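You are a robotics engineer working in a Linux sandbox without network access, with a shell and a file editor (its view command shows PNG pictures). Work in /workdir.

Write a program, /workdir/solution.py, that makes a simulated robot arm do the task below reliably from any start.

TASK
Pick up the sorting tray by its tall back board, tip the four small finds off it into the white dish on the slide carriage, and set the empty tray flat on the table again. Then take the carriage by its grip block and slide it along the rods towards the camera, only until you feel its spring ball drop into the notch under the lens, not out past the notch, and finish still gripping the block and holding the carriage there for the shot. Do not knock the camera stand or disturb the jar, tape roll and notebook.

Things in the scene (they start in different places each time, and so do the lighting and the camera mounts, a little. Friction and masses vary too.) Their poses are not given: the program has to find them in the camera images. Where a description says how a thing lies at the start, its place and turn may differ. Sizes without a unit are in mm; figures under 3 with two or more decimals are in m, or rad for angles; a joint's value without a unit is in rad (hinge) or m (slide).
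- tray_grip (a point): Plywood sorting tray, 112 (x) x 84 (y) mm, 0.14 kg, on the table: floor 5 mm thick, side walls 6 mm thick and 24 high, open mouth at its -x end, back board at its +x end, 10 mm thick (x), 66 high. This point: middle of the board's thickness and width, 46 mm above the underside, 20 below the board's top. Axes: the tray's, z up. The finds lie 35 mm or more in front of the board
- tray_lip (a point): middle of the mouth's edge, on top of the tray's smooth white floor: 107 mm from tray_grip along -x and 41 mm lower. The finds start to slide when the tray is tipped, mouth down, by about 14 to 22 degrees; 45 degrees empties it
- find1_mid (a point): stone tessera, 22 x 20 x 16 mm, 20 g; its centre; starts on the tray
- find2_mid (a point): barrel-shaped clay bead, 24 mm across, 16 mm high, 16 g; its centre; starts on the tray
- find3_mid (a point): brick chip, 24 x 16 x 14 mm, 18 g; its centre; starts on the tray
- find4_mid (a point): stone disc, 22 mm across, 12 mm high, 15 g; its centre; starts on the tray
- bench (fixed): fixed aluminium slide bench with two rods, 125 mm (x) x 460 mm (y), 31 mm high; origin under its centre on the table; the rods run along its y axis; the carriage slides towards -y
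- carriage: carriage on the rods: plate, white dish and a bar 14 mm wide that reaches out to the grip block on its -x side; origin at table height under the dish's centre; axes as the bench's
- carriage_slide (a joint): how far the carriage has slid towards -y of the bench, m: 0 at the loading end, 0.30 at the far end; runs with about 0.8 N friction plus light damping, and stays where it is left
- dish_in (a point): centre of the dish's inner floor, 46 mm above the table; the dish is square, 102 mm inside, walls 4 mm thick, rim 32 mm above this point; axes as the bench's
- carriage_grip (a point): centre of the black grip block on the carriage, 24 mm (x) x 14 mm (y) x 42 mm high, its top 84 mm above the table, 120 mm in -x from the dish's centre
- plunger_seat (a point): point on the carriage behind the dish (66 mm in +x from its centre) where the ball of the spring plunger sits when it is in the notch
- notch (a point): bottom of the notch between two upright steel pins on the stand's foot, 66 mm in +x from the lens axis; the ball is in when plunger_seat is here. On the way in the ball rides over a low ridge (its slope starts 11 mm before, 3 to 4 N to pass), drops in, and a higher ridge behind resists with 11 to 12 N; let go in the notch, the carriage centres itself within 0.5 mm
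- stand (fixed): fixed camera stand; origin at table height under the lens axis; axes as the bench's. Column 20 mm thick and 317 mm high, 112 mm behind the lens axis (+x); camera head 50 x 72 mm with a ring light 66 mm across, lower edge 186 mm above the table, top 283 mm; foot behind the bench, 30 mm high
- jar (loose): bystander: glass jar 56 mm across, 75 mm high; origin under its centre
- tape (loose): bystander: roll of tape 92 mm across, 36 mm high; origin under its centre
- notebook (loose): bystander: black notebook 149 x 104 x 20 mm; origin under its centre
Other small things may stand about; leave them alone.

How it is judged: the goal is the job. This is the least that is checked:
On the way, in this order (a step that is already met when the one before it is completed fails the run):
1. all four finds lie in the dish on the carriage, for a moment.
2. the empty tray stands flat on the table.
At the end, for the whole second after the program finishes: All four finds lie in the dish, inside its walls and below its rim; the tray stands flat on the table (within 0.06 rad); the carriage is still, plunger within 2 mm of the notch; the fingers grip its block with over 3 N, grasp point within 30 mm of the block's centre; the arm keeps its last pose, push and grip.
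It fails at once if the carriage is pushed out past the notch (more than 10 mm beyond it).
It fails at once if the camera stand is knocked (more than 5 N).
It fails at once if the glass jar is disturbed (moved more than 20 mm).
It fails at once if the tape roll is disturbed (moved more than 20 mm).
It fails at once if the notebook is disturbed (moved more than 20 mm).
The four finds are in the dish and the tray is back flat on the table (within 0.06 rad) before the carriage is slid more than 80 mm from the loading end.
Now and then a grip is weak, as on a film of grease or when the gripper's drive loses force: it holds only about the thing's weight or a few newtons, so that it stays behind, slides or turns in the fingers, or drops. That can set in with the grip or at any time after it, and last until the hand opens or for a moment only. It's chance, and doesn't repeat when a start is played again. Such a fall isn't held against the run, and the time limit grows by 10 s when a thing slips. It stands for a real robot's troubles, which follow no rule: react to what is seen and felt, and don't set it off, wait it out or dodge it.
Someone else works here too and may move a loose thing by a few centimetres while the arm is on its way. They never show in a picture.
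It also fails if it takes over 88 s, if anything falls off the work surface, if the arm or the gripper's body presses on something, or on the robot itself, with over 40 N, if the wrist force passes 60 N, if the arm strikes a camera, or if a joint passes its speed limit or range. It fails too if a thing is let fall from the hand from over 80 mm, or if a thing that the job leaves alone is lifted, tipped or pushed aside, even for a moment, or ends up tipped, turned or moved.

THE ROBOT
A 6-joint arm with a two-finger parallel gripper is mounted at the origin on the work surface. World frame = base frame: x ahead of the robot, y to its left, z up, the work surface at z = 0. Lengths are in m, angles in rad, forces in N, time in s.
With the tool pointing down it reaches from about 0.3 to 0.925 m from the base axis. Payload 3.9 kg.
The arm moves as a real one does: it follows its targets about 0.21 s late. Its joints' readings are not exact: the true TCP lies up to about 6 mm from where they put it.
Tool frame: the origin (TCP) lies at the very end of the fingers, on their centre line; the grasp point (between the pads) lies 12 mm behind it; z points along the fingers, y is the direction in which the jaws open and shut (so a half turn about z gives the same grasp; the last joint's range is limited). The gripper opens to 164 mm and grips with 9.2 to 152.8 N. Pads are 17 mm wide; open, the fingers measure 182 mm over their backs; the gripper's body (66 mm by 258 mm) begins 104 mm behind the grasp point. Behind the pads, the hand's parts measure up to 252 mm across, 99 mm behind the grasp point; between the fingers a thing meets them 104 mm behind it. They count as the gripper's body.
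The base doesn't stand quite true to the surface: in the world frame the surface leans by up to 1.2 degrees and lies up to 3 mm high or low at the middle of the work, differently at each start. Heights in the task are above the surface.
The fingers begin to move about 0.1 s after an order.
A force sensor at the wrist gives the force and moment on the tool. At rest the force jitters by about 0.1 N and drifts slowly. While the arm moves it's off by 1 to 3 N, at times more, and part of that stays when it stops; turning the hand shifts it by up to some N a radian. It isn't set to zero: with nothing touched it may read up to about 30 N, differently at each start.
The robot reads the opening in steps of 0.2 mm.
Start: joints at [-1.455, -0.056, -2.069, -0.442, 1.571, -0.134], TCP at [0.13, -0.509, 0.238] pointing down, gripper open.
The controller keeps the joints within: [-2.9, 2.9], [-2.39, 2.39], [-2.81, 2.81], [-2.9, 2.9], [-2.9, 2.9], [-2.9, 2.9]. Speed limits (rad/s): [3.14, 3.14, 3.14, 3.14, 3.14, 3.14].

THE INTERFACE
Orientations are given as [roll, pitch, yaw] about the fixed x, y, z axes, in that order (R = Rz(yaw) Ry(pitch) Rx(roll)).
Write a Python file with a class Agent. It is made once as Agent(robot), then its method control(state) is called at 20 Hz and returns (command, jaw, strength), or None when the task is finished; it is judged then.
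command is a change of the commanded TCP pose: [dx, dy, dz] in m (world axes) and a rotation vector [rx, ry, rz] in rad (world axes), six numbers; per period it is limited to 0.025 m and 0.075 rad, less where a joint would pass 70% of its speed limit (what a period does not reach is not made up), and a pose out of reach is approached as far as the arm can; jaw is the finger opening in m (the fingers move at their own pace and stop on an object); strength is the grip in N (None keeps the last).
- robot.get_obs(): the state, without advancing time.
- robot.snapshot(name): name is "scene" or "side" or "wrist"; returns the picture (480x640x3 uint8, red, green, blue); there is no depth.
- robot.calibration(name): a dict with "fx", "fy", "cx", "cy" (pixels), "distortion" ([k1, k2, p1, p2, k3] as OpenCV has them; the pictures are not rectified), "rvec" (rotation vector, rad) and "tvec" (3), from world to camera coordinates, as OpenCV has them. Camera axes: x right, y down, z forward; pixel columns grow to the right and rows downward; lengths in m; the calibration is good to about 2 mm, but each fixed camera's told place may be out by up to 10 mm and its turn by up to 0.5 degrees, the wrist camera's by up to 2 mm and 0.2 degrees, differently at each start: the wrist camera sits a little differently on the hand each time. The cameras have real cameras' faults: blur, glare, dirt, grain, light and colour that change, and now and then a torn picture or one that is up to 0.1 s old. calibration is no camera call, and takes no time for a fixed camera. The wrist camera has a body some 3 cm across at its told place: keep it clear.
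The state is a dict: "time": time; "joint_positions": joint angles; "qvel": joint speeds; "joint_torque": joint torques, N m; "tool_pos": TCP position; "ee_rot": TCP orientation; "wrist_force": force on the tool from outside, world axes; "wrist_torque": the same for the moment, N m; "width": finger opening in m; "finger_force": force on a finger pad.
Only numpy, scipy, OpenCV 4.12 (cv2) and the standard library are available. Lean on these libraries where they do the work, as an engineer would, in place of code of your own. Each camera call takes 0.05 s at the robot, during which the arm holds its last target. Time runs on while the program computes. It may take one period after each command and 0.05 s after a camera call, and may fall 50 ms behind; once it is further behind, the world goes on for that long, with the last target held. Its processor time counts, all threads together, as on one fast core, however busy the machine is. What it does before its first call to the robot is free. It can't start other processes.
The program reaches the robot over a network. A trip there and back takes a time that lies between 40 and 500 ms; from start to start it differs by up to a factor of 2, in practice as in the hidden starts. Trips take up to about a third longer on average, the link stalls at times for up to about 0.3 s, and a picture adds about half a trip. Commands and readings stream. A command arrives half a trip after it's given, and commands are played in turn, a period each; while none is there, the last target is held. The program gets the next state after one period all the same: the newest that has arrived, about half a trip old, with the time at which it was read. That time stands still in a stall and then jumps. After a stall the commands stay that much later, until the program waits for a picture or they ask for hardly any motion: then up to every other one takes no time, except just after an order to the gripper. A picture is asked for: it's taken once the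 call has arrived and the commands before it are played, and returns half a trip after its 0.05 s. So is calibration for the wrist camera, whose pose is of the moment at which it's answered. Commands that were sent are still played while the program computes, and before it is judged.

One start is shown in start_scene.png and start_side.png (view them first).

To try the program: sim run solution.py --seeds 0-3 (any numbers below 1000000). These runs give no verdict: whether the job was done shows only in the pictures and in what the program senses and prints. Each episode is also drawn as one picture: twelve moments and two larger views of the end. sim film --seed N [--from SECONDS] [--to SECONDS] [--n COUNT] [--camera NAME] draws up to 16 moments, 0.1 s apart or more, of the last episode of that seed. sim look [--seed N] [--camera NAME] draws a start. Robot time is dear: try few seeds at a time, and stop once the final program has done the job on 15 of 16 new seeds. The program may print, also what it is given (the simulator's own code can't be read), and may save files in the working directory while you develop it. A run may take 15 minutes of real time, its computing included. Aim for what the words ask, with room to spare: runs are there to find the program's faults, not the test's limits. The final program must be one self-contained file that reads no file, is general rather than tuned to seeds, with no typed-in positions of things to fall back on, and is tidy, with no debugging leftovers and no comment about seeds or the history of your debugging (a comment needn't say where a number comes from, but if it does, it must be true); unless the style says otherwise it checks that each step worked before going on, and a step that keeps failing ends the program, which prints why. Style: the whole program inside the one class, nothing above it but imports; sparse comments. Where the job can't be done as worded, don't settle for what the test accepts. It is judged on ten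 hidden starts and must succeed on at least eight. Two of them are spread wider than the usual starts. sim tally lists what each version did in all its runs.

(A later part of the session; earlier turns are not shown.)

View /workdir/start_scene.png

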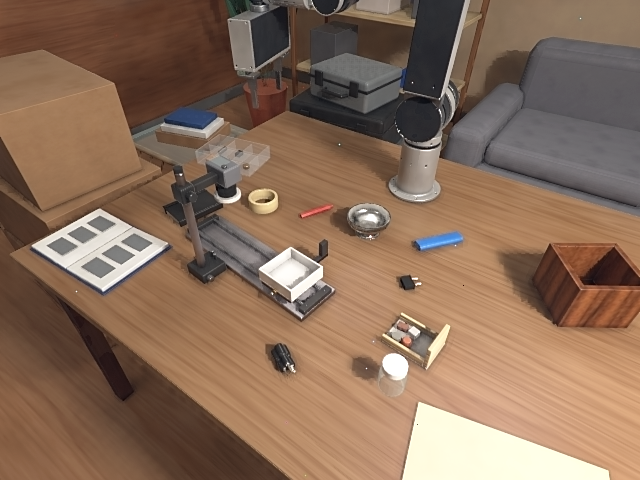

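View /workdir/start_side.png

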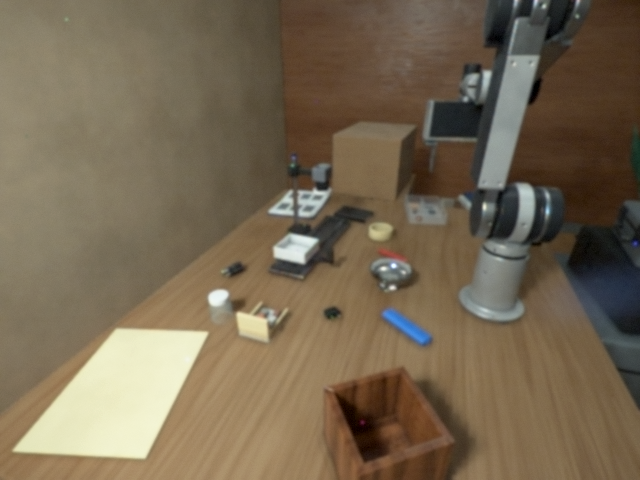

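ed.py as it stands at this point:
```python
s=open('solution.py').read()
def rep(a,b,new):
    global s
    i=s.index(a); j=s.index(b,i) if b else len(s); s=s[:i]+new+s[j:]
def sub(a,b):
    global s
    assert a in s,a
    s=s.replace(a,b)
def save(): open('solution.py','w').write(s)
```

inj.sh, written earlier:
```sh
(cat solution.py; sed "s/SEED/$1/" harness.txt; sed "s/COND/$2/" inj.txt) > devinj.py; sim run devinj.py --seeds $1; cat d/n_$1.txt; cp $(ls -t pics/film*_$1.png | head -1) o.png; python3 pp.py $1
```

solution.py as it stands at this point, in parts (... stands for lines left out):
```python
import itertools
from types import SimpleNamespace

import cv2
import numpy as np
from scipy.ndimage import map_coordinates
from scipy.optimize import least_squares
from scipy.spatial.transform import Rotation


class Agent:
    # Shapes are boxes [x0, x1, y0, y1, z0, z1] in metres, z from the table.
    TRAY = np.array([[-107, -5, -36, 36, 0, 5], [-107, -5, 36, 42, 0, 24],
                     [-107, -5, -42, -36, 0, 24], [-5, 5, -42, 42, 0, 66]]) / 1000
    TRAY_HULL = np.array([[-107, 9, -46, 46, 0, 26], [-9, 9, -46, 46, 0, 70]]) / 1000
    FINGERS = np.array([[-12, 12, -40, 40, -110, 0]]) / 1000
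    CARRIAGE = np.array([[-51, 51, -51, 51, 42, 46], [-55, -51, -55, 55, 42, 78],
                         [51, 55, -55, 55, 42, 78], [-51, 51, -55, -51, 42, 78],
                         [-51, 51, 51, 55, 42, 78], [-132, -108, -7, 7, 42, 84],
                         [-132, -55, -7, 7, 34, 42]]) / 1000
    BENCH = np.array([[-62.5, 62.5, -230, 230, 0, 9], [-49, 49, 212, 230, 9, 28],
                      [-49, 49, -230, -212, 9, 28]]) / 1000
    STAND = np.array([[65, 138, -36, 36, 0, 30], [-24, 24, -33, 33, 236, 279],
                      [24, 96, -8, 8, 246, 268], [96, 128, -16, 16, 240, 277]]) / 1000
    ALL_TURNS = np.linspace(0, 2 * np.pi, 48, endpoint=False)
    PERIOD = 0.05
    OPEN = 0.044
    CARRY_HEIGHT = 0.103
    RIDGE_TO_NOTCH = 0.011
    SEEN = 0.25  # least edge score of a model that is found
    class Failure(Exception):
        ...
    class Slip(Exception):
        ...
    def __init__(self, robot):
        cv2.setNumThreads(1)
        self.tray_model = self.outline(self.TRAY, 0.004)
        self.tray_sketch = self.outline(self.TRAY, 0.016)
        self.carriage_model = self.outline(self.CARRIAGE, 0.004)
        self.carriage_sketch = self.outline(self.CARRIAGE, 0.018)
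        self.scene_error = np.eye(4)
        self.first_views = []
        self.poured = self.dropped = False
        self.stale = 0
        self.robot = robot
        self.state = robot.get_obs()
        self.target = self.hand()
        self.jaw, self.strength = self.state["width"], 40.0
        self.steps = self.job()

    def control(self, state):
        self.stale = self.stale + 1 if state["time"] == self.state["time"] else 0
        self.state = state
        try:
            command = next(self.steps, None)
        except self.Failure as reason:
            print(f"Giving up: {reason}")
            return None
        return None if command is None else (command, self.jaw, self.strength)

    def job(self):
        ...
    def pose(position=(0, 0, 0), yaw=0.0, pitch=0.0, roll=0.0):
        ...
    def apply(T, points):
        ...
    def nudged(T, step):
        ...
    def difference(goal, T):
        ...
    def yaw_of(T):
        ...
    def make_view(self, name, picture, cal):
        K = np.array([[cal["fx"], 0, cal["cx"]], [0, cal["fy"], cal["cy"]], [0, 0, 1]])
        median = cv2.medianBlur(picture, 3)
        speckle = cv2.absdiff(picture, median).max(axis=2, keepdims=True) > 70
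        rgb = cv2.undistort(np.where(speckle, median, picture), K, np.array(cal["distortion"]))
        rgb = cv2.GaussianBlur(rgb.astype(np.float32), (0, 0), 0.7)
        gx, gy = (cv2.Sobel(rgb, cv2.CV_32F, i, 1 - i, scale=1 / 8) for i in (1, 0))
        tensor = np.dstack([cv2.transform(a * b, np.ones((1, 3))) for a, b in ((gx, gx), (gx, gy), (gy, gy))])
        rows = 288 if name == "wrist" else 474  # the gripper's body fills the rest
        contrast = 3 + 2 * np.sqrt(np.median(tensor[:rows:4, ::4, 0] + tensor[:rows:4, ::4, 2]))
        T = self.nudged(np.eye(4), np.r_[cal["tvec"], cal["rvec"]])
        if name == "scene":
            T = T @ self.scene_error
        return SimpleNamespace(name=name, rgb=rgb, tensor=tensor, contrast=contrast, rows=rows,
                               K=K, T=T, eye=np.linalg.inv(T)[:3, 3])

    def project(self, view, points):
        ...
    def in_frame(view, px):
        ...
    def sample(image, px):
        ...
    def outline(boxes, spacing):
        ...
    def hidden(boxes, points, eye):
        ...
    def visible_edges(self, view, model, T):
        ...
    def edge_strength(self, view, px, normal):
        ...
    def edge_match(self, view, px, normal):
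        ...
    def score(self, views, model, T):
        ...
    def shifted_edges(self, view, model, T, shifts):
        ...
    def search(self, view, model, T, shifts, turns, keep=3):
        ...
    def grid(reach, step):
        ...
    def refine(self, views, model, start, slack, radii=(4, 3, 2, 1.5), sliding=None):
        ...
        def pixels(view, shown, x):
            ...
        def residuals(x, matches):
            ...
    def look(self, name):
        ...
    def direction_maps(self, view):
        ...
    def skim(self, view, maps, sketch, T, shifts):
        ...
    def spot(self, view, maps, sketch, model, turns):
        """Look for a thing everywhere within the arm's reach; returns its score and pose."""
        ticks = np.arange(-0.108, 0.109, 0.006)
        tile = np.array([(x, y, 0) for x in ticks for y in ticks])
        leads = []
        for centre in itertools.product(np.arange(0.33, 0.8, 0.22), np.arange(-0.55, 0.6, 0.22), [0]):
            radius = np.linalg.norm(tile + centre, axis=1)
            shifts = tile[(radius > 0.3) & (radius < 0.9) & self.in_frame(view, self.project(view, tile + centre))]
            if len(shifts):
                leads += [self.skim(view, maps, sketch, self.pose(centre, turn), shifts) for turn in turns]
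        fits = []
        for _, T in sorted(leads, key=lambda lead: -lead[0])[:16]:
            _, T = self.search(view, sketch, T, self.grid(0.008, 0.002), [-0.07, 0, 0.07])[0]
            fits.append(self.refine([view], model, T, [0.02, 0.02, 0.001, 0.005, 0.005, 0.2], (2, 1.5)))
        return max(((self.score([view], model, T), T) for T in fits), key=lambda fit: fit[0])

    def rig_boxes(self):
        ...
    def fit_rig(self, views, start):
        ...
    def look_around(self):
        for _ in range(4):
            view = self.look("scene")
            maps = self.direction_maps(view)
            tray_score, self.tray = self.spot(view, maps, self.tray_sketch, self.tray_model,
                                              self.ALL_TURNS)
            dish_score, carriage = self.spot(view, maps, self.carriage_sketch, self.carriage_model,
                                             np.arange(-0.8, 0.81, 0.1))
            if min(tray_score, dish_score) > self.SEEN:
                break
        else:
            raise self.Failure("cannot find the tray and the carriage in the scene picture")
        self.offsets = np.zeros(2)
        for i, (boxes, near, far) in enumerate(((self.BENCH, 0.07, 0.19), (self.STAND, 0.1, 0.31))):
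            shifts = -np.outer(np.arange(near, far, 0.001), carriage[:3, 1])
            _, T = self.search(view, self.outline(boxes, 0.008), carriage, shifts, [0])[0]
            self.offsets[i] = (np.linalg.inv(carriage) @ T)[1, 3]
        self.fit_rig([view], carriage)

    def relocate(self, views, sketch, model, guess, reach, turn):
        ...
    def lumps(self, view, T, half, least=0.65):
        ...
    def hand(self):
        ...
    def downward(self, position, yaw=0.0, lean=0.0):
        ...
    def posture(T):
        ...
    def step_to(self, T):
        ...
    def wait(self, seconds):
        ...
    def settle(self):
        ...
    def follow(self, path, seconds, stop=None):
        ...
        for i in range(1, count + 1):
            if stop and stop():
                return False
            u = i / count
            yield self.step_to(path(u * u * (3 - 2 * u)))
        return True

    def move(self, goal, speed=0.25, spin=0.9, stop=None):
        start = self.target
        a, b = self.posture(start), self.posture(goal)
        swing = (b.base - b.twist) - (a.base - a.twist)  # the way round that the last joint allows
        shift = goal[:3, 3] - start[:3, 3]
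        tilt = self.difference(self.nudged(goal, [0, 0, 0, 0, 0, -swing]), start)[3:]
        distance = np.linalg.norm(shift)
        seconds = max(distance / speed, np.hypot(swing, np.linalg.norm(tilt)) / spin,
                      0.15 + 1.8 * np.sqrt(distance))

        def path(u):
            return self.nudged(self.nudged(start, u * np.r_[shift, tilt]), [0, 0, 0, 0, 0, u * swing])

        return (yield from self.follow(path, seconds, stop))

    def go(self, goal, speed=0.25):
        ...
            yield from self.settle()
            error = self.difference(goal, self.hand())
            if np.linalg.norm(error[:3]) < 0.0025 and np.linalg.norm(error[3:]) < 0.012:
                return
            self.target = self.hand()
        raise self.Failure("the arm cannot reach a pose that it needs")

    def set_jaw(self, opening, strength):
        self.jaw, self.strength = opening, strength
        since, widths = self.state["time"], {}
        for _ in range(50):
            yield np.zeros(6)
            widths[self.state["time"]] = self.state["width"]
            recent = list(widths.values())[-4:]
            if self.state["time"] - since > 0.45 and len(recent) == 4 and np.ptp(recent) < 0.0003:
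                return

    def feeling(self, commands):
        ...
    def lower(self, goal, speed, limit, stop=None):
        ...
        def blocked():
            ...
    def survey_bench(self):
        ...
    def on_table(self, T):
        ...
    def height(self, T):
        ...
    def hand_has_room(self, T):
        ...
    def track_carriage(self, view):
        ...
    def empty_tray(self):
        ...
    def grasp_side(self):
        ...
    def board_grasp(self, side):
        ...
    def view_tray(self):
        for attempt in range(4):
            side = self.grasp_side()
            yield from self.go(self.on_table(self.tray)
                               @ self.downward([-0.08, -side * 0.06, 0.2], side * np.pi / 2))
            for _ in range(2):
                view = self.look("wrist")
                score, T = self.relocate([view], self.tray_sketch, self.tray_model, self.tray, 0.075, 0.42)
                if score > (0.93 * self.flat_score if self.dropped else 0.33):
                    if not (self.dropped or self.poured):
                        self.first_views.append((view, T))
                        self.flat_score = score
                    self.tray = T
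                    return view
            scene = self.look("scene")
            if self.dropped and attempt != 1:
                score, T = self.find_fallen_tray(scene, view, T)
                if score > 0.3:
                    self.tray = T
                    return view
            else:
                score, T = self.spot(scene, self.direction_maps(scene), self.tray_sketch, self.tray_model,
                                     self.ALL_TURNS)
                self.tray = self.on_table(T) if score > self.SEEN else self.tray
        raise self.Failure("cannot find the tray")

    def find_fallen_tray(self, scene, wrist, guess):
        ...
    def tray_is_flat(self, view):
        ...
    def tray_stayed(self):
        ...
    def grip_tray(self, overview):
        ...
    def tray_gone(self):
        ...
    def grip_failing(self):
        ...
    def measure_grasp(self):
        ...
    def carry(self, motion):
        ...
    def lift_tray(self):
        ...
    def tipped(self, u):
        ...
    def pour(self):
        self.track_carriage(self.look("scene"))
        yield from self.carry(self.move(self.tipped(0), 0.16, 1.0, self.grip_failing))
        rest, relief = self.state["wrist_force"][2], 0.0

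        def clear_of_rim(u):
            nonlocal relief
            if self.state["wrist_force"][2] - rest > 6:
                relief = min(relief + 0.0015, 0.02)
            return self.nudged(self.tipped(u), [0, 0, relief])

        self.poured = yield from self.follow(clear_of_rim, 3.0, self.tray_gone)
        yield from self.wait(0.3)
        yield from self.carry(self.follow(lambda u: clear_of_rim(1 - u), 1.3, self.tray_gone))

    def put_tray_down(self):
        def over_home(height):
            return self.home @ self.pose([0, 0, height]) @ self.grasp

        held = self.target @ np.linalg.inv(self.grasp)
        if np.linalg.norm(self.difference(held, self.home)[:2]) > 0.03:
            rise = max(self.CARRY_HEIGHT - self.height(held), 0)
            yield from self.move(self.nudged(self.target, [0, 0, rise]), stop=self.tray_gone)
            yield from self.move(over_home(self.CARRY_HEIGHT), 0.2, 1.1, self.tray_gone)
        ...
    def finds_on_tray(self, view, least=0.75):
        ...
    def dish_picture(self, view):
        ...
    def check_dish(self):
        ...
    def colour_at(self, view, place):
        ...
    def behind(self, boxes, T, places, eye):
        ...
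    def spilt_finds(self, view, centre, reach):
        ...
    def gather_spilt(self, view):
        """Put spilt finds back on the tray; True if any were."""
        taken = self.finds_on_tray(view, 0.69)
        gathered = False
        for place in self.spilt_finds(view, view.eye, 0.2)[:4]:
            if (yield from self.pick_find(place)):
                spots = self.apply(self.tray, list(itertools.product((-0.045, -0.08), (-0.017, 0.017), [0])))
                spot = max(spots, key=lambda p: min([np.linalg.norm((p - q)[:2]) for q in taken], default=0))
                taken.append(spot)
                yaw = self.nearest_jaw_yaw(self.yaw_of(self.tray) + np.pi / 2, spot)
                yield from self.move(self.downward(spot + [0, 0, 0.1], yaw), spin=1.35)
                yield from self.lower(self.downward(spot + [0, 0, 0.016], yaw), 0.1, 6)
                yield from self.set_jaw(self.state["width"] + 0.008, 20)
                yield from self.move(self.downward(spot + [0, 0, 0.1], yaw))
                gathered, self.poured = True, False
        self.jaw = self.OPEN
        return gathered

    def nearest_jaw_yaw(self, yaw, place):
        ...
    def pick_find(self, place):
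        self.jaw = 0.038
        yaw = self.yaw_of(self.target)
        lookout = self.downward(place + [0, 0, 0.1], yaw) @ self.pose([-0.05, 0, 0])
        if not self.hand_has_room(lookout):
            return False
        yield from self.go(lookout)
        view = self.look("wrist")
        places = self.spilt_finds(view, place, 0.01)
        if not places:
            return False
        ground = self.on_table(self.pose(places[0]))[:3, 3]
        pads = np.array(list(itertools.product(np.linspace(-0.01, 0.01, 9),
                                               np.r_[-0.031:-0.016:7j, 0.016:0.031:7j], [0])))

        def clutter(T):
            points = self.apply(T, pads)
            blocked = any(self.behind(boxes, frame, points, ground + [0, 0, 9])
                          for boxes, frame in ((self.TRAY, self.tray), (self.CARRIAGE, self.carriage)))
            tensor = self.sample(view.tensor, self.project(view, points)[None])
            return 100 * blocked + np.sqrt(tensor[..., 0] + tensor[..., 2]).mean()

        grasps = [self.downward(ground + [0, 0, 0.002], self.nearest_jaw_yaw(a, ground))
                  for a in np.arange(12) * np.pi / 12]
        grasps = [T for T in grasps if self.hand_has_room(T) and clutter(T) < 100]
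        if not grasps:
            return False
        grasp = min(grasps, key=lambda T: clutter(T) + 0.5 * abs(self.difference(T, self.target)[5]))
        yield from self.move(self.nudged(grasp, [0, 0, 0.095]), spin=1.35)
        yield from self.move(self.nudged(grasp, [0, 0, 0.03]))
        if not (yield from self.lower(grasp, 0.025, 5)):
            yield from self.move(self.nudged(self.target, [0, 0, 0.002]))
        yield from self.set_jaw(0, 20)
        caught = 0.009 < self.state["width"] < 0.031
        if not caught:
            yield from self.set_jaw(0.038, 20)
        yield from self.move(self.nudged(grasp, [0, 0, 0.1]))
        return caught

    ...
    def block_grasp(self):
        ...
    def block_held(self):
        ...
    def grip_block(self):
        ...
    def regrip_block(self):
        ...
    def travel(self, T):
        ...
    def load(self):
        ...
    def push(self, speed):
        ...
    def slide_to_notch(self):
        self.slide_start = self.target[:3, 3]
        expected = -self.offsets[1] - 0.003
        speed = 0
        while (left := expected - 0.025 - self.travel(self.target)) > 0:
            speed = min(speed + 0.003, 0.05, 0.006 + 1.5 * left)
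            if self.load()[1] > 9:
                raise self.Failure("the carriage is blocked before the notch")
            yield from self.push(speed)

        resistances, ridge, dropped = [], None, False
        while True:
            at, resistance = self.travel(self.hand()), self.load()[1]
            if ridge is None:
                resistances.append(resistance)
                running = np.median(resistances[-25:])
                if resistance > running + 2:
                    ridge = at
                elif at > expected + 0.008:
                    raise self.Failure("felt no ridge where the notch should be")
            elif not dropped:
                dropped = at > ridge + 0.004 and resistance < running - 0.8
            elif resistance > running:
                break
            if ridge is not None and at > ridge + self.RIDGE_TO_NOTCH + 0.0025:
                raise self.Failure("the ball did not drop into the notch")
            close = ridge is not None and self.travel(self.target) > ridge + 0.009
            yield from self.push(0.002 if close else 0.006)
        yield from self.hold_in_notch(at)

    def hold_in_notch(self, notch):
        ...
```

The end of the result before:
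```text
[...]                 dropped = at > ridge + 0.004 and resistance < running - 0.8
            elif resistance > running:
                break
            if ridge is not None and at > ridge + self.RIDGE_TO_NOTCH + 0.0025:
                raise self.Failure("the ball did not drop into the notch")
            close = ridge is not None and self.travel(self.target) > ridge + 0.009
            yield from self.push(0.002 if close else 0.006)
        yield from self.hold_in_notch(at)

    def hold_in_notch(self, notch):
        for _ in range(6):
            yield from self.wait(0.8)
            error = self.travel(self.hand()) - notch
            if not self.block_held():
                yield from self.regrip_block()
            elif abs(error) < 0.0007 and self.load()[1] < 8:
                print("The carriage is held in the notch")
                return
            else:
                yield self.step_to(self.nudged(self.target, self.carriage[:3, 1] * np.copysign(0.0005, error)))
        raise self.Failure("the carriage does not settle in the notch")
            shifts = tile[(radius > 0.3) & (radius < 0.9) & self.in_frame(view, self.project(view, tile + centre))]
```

```bash
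cd /workdir; cp noted.py solution.py; python3 - <<'E'
from ed import *
sub("from scipy.ndimage import map_coordinates\n","")
sub("name=name, ","")
sub("self.stale = 0\n","self.stale = False\n")
sub('self.stale + 1 if state["time"] == self.state["time"] else 0','state["time"] == self.state["time"]')
sub("speed=0.25, spin=0.9, stop=None","speed=0.25, stop=None")
sub("/ spin,","/ self.TURN_RATE,")
sub("    OPEN = ","    TURN_RATE = 0.96  # mean; the peak stays within the limit per period\n    OPEN = ")
sub(", spin=1.35)",")")
sub("0.16, 1.0, self.grip_failing","0.16, stop=self.grip_failing")
sub("0.2, 1.1, self.tray_gone","0.2, stop=self.tray_gone")
sub("> 400:","> 1000:")
sub('''            shifts = tile[(radius > 0.3) & (radius < 0.9) & self.in_frame(view, self.project(view, tile + centre))]
''','''            in_view = self.in_frame(view, self.project(view, tile + centre))
            shifts = tile[in_view & (radius > 0.3) & (radius < 0.9)]
''')
rep("    def go(","    def set_jaw(",'''    def go(self, goal):
        yield from self.move(goal)
        yield from self.settle()
        yield from self.catch_up()

    def catch_up(self):
        """Make up for any motion that the controller cut short."""
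        goal = self.target
        for _ in range(3):
            error = self.difference(goal, self.hand())
            if np.linalg.norm(error[:3]) < 0.003 and np.linalg.norm(error[3:]) < 0.012:
                return
            self.target = self.hand()
            yield from self.move(goal, 0.1)
            yield from self.settle()
        raise self.Failure("the arm cannot reach a pose that it needs")

''')
sub("        rest, relief = ","        yield from self.catch_up()\n        rest, relief = ")
rep("            elif not dropped:","            if ridge is not None and at >",'''            elif at < ridge + 0.002 and resistance < running + 1:
                ridge = None
            elif not pulled_in:
                pulled_in = resistance < running - 1.3
            elif resistance > running and at > ridge + self.RIDGE_TO_NOTCH - 0.002:
                break
''')
sub("resistances, ridge, dropped = [], None, False","# The ball resists on the low ridge, pulls as it drops in, then meets the high ridge.\n        resistances, ridge, pulled_in = [], None, False")
sub("ridge is not None and self.travel(self.target) > ridge + 0.009","ridge is not None and self.travel(self.target) > ridge + self.RIDGE_TO_NOTCH - 0.002")
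sub("# Shapes are boxes [x0, x1, y0, y1, z0, z1] in metres, z from the table.","# Shapes are boxes [x0, x1, y0, y1, z0, z1] in each thing's own frame.")
sub('''self.tray_model,
                                              self.ALL_TURNS)
            dish''','''self.tray_model, self.ALL_TURNS)
            dish''')
save()
E
cp solution.py noted.py
cat > rg.txt <<'E'

_B2 = Agent
class Agent(_B2):
    done = False
    def block_held(s):
        if not s.done and s.dbg and s.travel(s.hand()) > s.dbg[3] - 0.008:
            s.done = True; return False
        return super().block_held()
E
sed 's/inj.txt/rg.txt/' inj.sh > rg.sh; bash rg.sh 7 x;  grep -v -E '^\s*(self\.note\(|self\.dbg =)' noted.py > solution.py; sed -n 300,625p solution.py
```

```text
seed 7: ran (56.99 s, 2.82 s of it while the program computed)
  peaks (forces smoothed over 0.04 s; joint_speed as a share of its limit): {'wrist_N': 18.69, 'joint_speed': 0.54}
  printed:
    The grip on the block is weak; taking it again
    The carriage is held in the notch
seed 7 drawn, picture: /workdir/pics/film_28_7.png
1 run
6.1 rig [0.5173 0.4729] [ 0.6281 -0.0358  0.0067] [-0.0065 -0.0037  1.    ] [-0.1365 -0.1989] [-0.1362 -0.2036]
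8.5 tray 0.6485 [0.5946 0.1788 0.0099] [ 0.016  -0.0065  0.0027  0.0006 -0.0027  0.0157]
8.5 flat 0.0117 0.0041
10.4 stayed 0.5952 [-0.0005  0.0002 -0.0006  0.0039 -0.0024 -0.0061]
12.5 stayed 0.5065 [-0.0008  0.0003 -0.0011  0.0061 -0.0008 -0.0059]
13.5 grip 0.0096 69.9973
14.4 held [0.5476 0.5467] [ 0.0003  0.0006 -0.0014  0.0247 -0.003  -0.0011]
16.1 held [0.5512 0.5188] [ 0.0002  0.0002 -0.0018  0.018  -0.0047 -0.0014]
16.1 track 0.309 0.3048 -0.001
20.2 held [0.4082 0.4155] [-0.     -0.0001 -0.0033 -0.0107 -0.0097 -0.0017]
25.8 held [0.3813 0.3809] [-0.0002 -0.0001 -0.0026 -0.0057 -0.0088 -0.0003]
30.6 held [0.542 0.545] [ 0.0001  0.0004 -0.002   0.0195 -0.0022 -0.0012]
36.6 tray 0.6103 [0.596  0.1784 0.0108] [ 0.0015 -0.0005  0.0006  0.0024 -0.0015  0.002 ]
36.6 flat 0.0174 0.0045
36.6 on tray []
39.1 track 0.5275 0.5197 0.0005
39.1 dish 4.0
40.7 track 0.5366 0.5338 0.0005
54.8 notch -0.0008 0.0108 1.0658
55.6 held 0.0001 [-3.7063  6.1388 13.8564] 14.0135
        self.offsets = self.offsets + moves

    def look_around(self):
        for _ in range(4):
            view = self.look("scene")
            maps = self.direction_maps(view)
            tray_score, self.tray = self.spot(view, maps, self.tray_sketch, self.tray_model, self.ALL_TURNS)
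            dish_score, carriage = self.spot(view, maps, self.carriage_sketch, self.carriage_model,
                                             np.arange(-0.8, 0.81, 0.1))
            if min(tray_score, dish_score) > self.SEEN:
                break
        else:
            raise self.Failure("cannot find the tray and the carriage in the scene picture")
        self.offsets = np.zeros(2)
        for i, (boxes, near, far) in enumerate(((self.BENCH, 0.07, 0.19), (self.STAND, 0.1, 0.31))):
            shifts = -np.outer(np.arange(near, far, 0.001), carriage[:3, 1])
            _, T = self.search(view, self.outline(boxes, 0.008), carriage, shifts, [0])[0]
            self.offsets[i] = (np.linalg.inv(carriage) @ T)[1, 3]
        self.fit_rig([view], carriage)

    def relocate(self, views, sketch, model, guess, reach, turn):
        """Find a thing near where it is expected; the last view leads."""
        found = self.search(views[-1], sketch, guess, self.grid(reach, 0.0025),
                            np.linspace(-turn, turn, 1 + 2 * round(turn / 0.06)))
        fits = [self.refine(views, model, T, [0.02, 0.02, 0.006, 0.008, 0.008, 0.2], (5, 3, 2, 1.5))
                for _, T in found]
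        return max(((self.score(views, model, T), T) for T in fits), key=lambda f: f[0])

    def lumps(self, view, T, half, least=0.65):
        """Find-sized closed outlines in a rectangle of T's xy plane: (clearness, position), best first."""
        x, y = np.meshgrid(*(np.arange(-h - 0.015, h + 0.015, 0.001) for h in half))
        plane = self.apply(T, np.dstack([x, y, np.zeros_like(x)]))
        px = self.project(view, plane)
        flat = self.sample(view.rgb, px)
        gx, gy = (cv2.Sobel(flat, cv2.CV_32F, i, 1 - i, scale=1 / 8) for i in (1, 0))
        sides = []
        for angle in np.arange(8) * np.pi / 8:
            c, s = float(np.cos(angle)), float(np.sin(angle))
            across, along = (np.linalg.norm(g, axis=2) for g in (c * gx + s * gy, c * gy - s * gx))
            edge = np.maximum(across - 0.7 * along, 0)
            edge /= edge + 4
            for sign in (-1, 1):
                sides.append(np.max([np.roll(edge, (round(sign * r * s), round(sign * r * c)), (0, 1))
                                     for r in range(7, 14)], axis=0))
        clearness = cv2.GaussianBlur(np.sort(sides, axis=0)[:12].mean(axis=0), (0, 0), 1)
        clearness *= (np.abs(x) < half[0]) & (np.abs(y) < half[1]) & self.in_frame(view, px)
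        found = []
        while clearness.max() > least:
            peak = np.unravel_index(clearness.argmax(), clearness.shape)
            found.append((clearness[peak], plane[peak]))
            clearness[np.hypot(x - x[peak], y - y[peak]) < 0.017] = 0
        return found

    # ------------------------------------------------------------------ motion

    def hand(self):
        roll, pitch, yaw = self.state["ee_rot"]
        return self.pose(self.state["tool_pos"], yaw, pitch, roll)

    def downward(self, position, yaw=0.0, lean=0.0):
        return self.pose(position, yaw, -lean, np.pi)

    @staticmethod
    def posture(T):
        """Base angle, shoulder-to-wrist distance and last joint's angle for a hand pose."""
        wrist = T[:3, 3] - 0.3052 * T[:3, 2]
        base = np.arctan2(wrist[1], wrist[0]) - np.arcsin(0.0704 / np.hypot(*wrist[:2]))
        side = np.array([-np.sin(base), np.cos(base), 0])
        link = np.cross(T[:3, 2], side)
        link /= np.linalg.norm(link)
        span = np.linalg.norm(wrist - 0.2226 * link - 0.0704 * side - [0, 0, 0.2736])
        twist = np.arctan2(np.cross(link, T[:3, 0]) @ T[:3, 2], link @ T[:3, 0])
        return SimpleNamespace(base=base, span=span, twist=twist)

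    def step_to(self, T):
        command = self.difference(T, self.target)
        self.target = T
        return command

    def wait(self, seconds):
        """Hold still; returns the mean wrist force."""
        forces = []
        for _ in range(round(seconds / self.PERIOD)):
            yield np.zeros(6)
            forces.append(self.state["wrist_force"])
        return np.mean(forces, axis=0)

    def settle(self):
        since = self.state["time"]
        for _ in range(30):
            yield np.zeros(6)
            if self.state["time"] - since > 0.3 and np.abs(self.state["qvel"]).max() < 0.015:
                return

    def follow(self, path, seconds, stop=None):
        """Run along path(0..1) with a soft start and end; False if stop() cut it short."""
        count = int(np.ceil(seconds / self.PERIOD))
        for i in range(1, count + 1):
            if stop and stop():
                return False
            u = i / count
            yield self.step_to(path(u * u * (3 - 2 * u)))
        return True

    def move(self, goal, speed=0.25, stop=None):
        start = self.target
        a, b = self.posture(start), self.posture(goal)
        swing = (b.base - b.twist) - (a.base - a.twist)  # the way round that the last joint allows
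        shift = goal[:3, 3] - start[:3, 3]
        tilt = self.difference(self.nudged(goal, [0, 0, 0, 0, 0, -swing]), start)[3:]
        distance = np.linalg.norm(shift)
        seconds = max(distance / speed, np.hypot(swing, np.linalg.norm(tilt)) / self.TURN_RATE,
                      0.15 + 1.8 * np.sqrt(distance))

        def path(u):
            return self.nudged(self.nudged(start, u * np.r_[shift, tilt]), [0, 0, 0, 0, 0, u * swing])

        return (yield from self.follow(path, seconds, stop))

    def go(self, goal):
        yield from self.move(goal)
        yield from self.settle()
        yield from self.catch_up()

    def catch_up(self):
        """Make up for any motion that the controller cut short."""
        goal = self.target
        for _ in range(3):
            error = self.difference(goal, self.hand())
            if np.linalg.norm(error[:3]) < 0.003 and np.linalg.norm(error[3:]) < 0.012:
                return
            self.target = self.hand()
            yield from self.move(goal, 0.1)
            yield from self.settle()
        raise self.Failure("the arm cannot reach a pose that it needs")

    def set_jaw(self, opening, strength):
        self.jaw, self.strength = opening, strength
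        since, widths = self.state["time"], {}
        for _ in range(50):
            yield np.zeros(6)
            widths[self.state["time"]] = self.state["width"]
            recent = list(widths.values())[-4:]
            if self.state["time"] - since > 0.45 and len(recent) == 4 and np.ptp(recent) < 0.0003:
                return

    def feeling(self, commands):
        """Pass commands on, but pause while the link brings no new readings."""
        for command in commands:
            yield command
            while self.stale:
                yield np.zeros(6)

    def lower(self, goal, speed, limit, stop=None):
        """Move down, stopping where the hand is pushed up by more than limit; True if goal was reached."""
        rest = self.state["wrist_force"][2]

        def blocked():
            return self.state["wrist_force"][2] - rest > limit or bool(stop and stop())

        yield from self.feeling(self.move(goal, speed, stop=blocked))
        if (yield from self.follow(lambda u: goal, 0.4, blocked)):
            return True
        yield self.step_to(self.nudged(self.target, [0, 0, self.hand()[2, 3] - self.target[2, 3]]))
        yield from self.settle()
        return False

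    # ------------------------------------------------------------------- bench

    def survey_bench(self):
        from_afar, offsets = self.carriage, self.offsets
        self.dish_lookout = from_afar @ self.downward([-0.12, 0.06, 0.2], lean=0.15)
        for _ in range(3):
            views = []
            for goal in (from_afar @ self.downward([-0.16, -0.12, 0.24], lean=0.2), self.dish_lookout):
                self.jaw = self.OPEN
                yield from self.go(goal)
                views.append(self.look("wrist"))
            self.offsets = offsets
            self.fit_rig(views, self.relocate(views, self.carriage_sketch, self.carriage_model,
                                              from_afar, 0.045, 0)[1])
            rig = self.outline(self.rig_boxes(), 0.006)
            agreed = abs(self.offsets[1] - offsets[1]) < 0.015
            if min(self.score([view], rig, self.carriage) for view in views) > 0.8 * self.SEEN and agreed:
                self.scene_error = from_afar @ np.linalg.inv(self.carriage)
                self.tray = self.home = self.on_table(self.tray)
                self.empty_dish = self.dish_picture(views[-1])
                self.first_views += [(view, self.tray) for view in views]
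                return
        raise self.Failure("the wrist camera cannot make out the bench")

    def on_table(self, T):
        local = np.linalg.inv(self.carriage) @ T
        return self.carriage @ self.pose([*local[:2, 3], 0], self.yaw_of(local))

    def height(self, T):
        return (np.linalg.inv(self.carriage) @ T)[2, 3]

    def hand_has_room(self, T):
        body = list(itertools.product((-0.035, 0.035), np.linspace(-0.13, 0.13, 9), (-0.11, -0.18, -0.25)))
        x, y, z = self.apply(np.linalg.inv(self.carriage) @ T, body + [(0.09, 0, -0.235)]).T
        at_stand = (x > -0.05) & (x < 0.15) & (np.abs(y - self.offsets[1]) < 0.055) & (z < 0.335)
        return z.min() > 0.06 and not at_stand.any() and 0.155 < self.posture(T).span < 0.77

    def track_carriage(self, view):
        """Follow the carriage if it has moved along its rods."""
        shifts = np.outer(np.arange(-0.06, 0.06, 0.0005), self.carriage[:3, 1])
        _, T = self.search(view, self.carriage_model, self.carriage, shifts, [0])[0]
        now, before = (self.score([view], self.carriage_model, pose) for pose in (T, self.carriage))
        if now > max(self.SEEN, before + 0.08):
            self.offsets = self.offsets - (np.linalg.inv(self.carriage) @ T)[1, 3]
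            self.carriage = T

    # -------------------------------------------------------------------- tray

    def empty_tray(self):
        for _ in range(8):
            view = yield from self.view_tray()
            flat = self.tray_is_flat(view)
            if flat and self.dropped and (yield from self.gather_spilt(view)):
                continue
            empty = self.poured and not self.finds_on_tray(view)
            if flat and empty:
                if (yield from self.check_dish()):
                    return
            elif (yield from self.grip_tray(view)):
                self.home = self.tray if flat else self.home
                try:
                    yield from self.lift_tray()
                    if not empty:
                        yield from self.pour()
                except self.Slip as slip:
                    print(f"The tray {slip}")
                yield from self.put_tray_down()
        raise self.Failure("could not empty the tray and stand it flat")

    def grasp_side(self):
        return min((-1, 1), key=lambda side: max(abs(self.posture(T @ self.board_grasp(side)).twist)
                                                 for T in (self.tray, self.home)))

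    def board_grasp(self, side):
        return self.downward([0, 0, 0.032], side * np.pi / 2)

    def view_tray(self):
        for attempt in range(4):
            side = self.grasp_side()
            yield from self.go(self.on_table(self.tray)
                               @ self.downward([-0.08, -side * 0.06, 0.2], side * np.pi / 2))
            for _ in range(2):
                view = self.look("wrist")
                score, T = self.relocate([view], self.tray_sketch, self.tray_model, self.tray, 0.075, 0.42)
                if score > (0.93 * self.flat_score if self.dropped else 0.33):
                    if not (self.dropped or self.poured):
                        self.first_views.append((view, T))
                        self.flat_score = score
                    self.tray = T
                    return view
            scene = self.look("scene")
            if self.dropped and attempt != 1:
                score, T = self.find_fallen_tray(scene, view, T)
                if score > 0.3:
                    self.tray = T
                    return view
            else:
                score, T = self.spot(scene, self.direction_maps(scene), self.tray_sketch, self.tray_model,
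                                     self.ALL_TURNS)
                self.tray = self.on_table(T) if score > self.SEEN else self.tray
        raise self.Failure("cannot find the tray")

    def find_fallen_tray(self, scene, wrist, guess):
        """Search tilted poses in the scene picture; the wrist picture then fixes the distance."""
        scene_maps, wrist_maps = self.direction_maps(scene), self.direction_maps(wrist)
        sketch, shifts = self.tray_sketch, self.grid(0.13, 0.006)
        middle = self.on_table(self.tray) @ self.pose([-0.04, 0, 0.03])
        leads = [self.skim(scene, scene_maps, sketch,
                           middle @ self.pose((0, 0, 0), *angles) @ self.pose([0.04, 0, 0]), shifts)
                 for angles in itertools.product(np.linspace(-0.9, 0.9, 11), np.linspace(-0.8, 0.8, 9),
                                                 np.linspace(-0.6, 0.6, 7))]
        slack = [0.01, 0.01, 0.01, 0.1, 0.1, 0.1]
        fits = [self.refine([scene, wrist], self.tray_model, guess, slack)]
        for _, T in sorted(leads, key=lambda lead: -lead[0])[:20]:
            T = self.refine([scene], self.tray_model, T, slack, (3, 2))
            ray = (scene.eye - T[:3, 3]) / (scene.eye[2] - T[2, 3])
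            depths = np.outer(np.arange(-0.01, 0.13, 0.003) - T[2, 3], ray)
            _, T = self.skim(wrist, wrist_maps, sketch, T, np.vstack(depths[:, None] + self.grid(0.009, 0.003)))
            fits.append(self.refine([scene, wrist], self.tray_model, T, slack))
        return max(((self.score([scene, wrist], self.tray_model, T), T) for T in fits), key=lambda fit: fit[0])

    def tray_is_flat(self, view):
        T = self.refine([view], self.tray_model, self.tray, [0.01, 0.01, 0.01, 0.025, 0.025, 0.05])
        return T[:3, 2] @ self.carriage[:3, 2] > np.cos(0.06) and self.height(T) < 0.018

    def tray_stayed(self):
        """A wrist picture that shows the tray where it was, or None if it has been moved."""
        for _ in range(2):
            view = self.look("wrist")
            score, T = self.relocate([view], self.tray_sketch, self.tray_model, self.tray, 0.05, 0.12)
            change = self.difference(T, self.tray)
            if score > 0.8 * self.SEEN and np.linalg.norm(change[:2]) < 0.007 and abs(change[5]) < 0.05:
                return view
        return None

    def grip_tray(self, overview):
        self.grasp = self.board_grasp(self.grasp_side())
        above = self.tray @ self.pose([0, 0, 0.05]) @ self.grasp
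        if not (self.hand_has_room(above) and self.hand_has_room(self.tray @ self.grasp)):
            raise self.Failure("the tray lies where the hand cannot safely take it")
        yield from self.go(above)
        closeup = self.tray_stayed()
        if closeup:
            self.tray = self.refine([overview, closeup], self.tray_model, self.tray,
                                    [0.01, 0.01, 0.006, 0.005, 0.005, 0.05])
            reached = yield from self.lower(self.tray @ self.grasp, 0.045, 7)
            if reached and self.tray_stayed():
                yield from self.set_jaw(0, 70)
                if not self.grip_failing():
                    return True
                yield from self.set_jaw(self.OPEN, 40)
        yield from self.move(self.nudged(above, [0, 0, 0.03]), 0.12)
        return False

    def tray_gone(self):
        return self.state["width"] < 0.006

    def grip_failing(self):
        return abs(self.state["width"] - 0.01) > 0.002 or self.state["finger_force"] < 0.3 * self.strength
```

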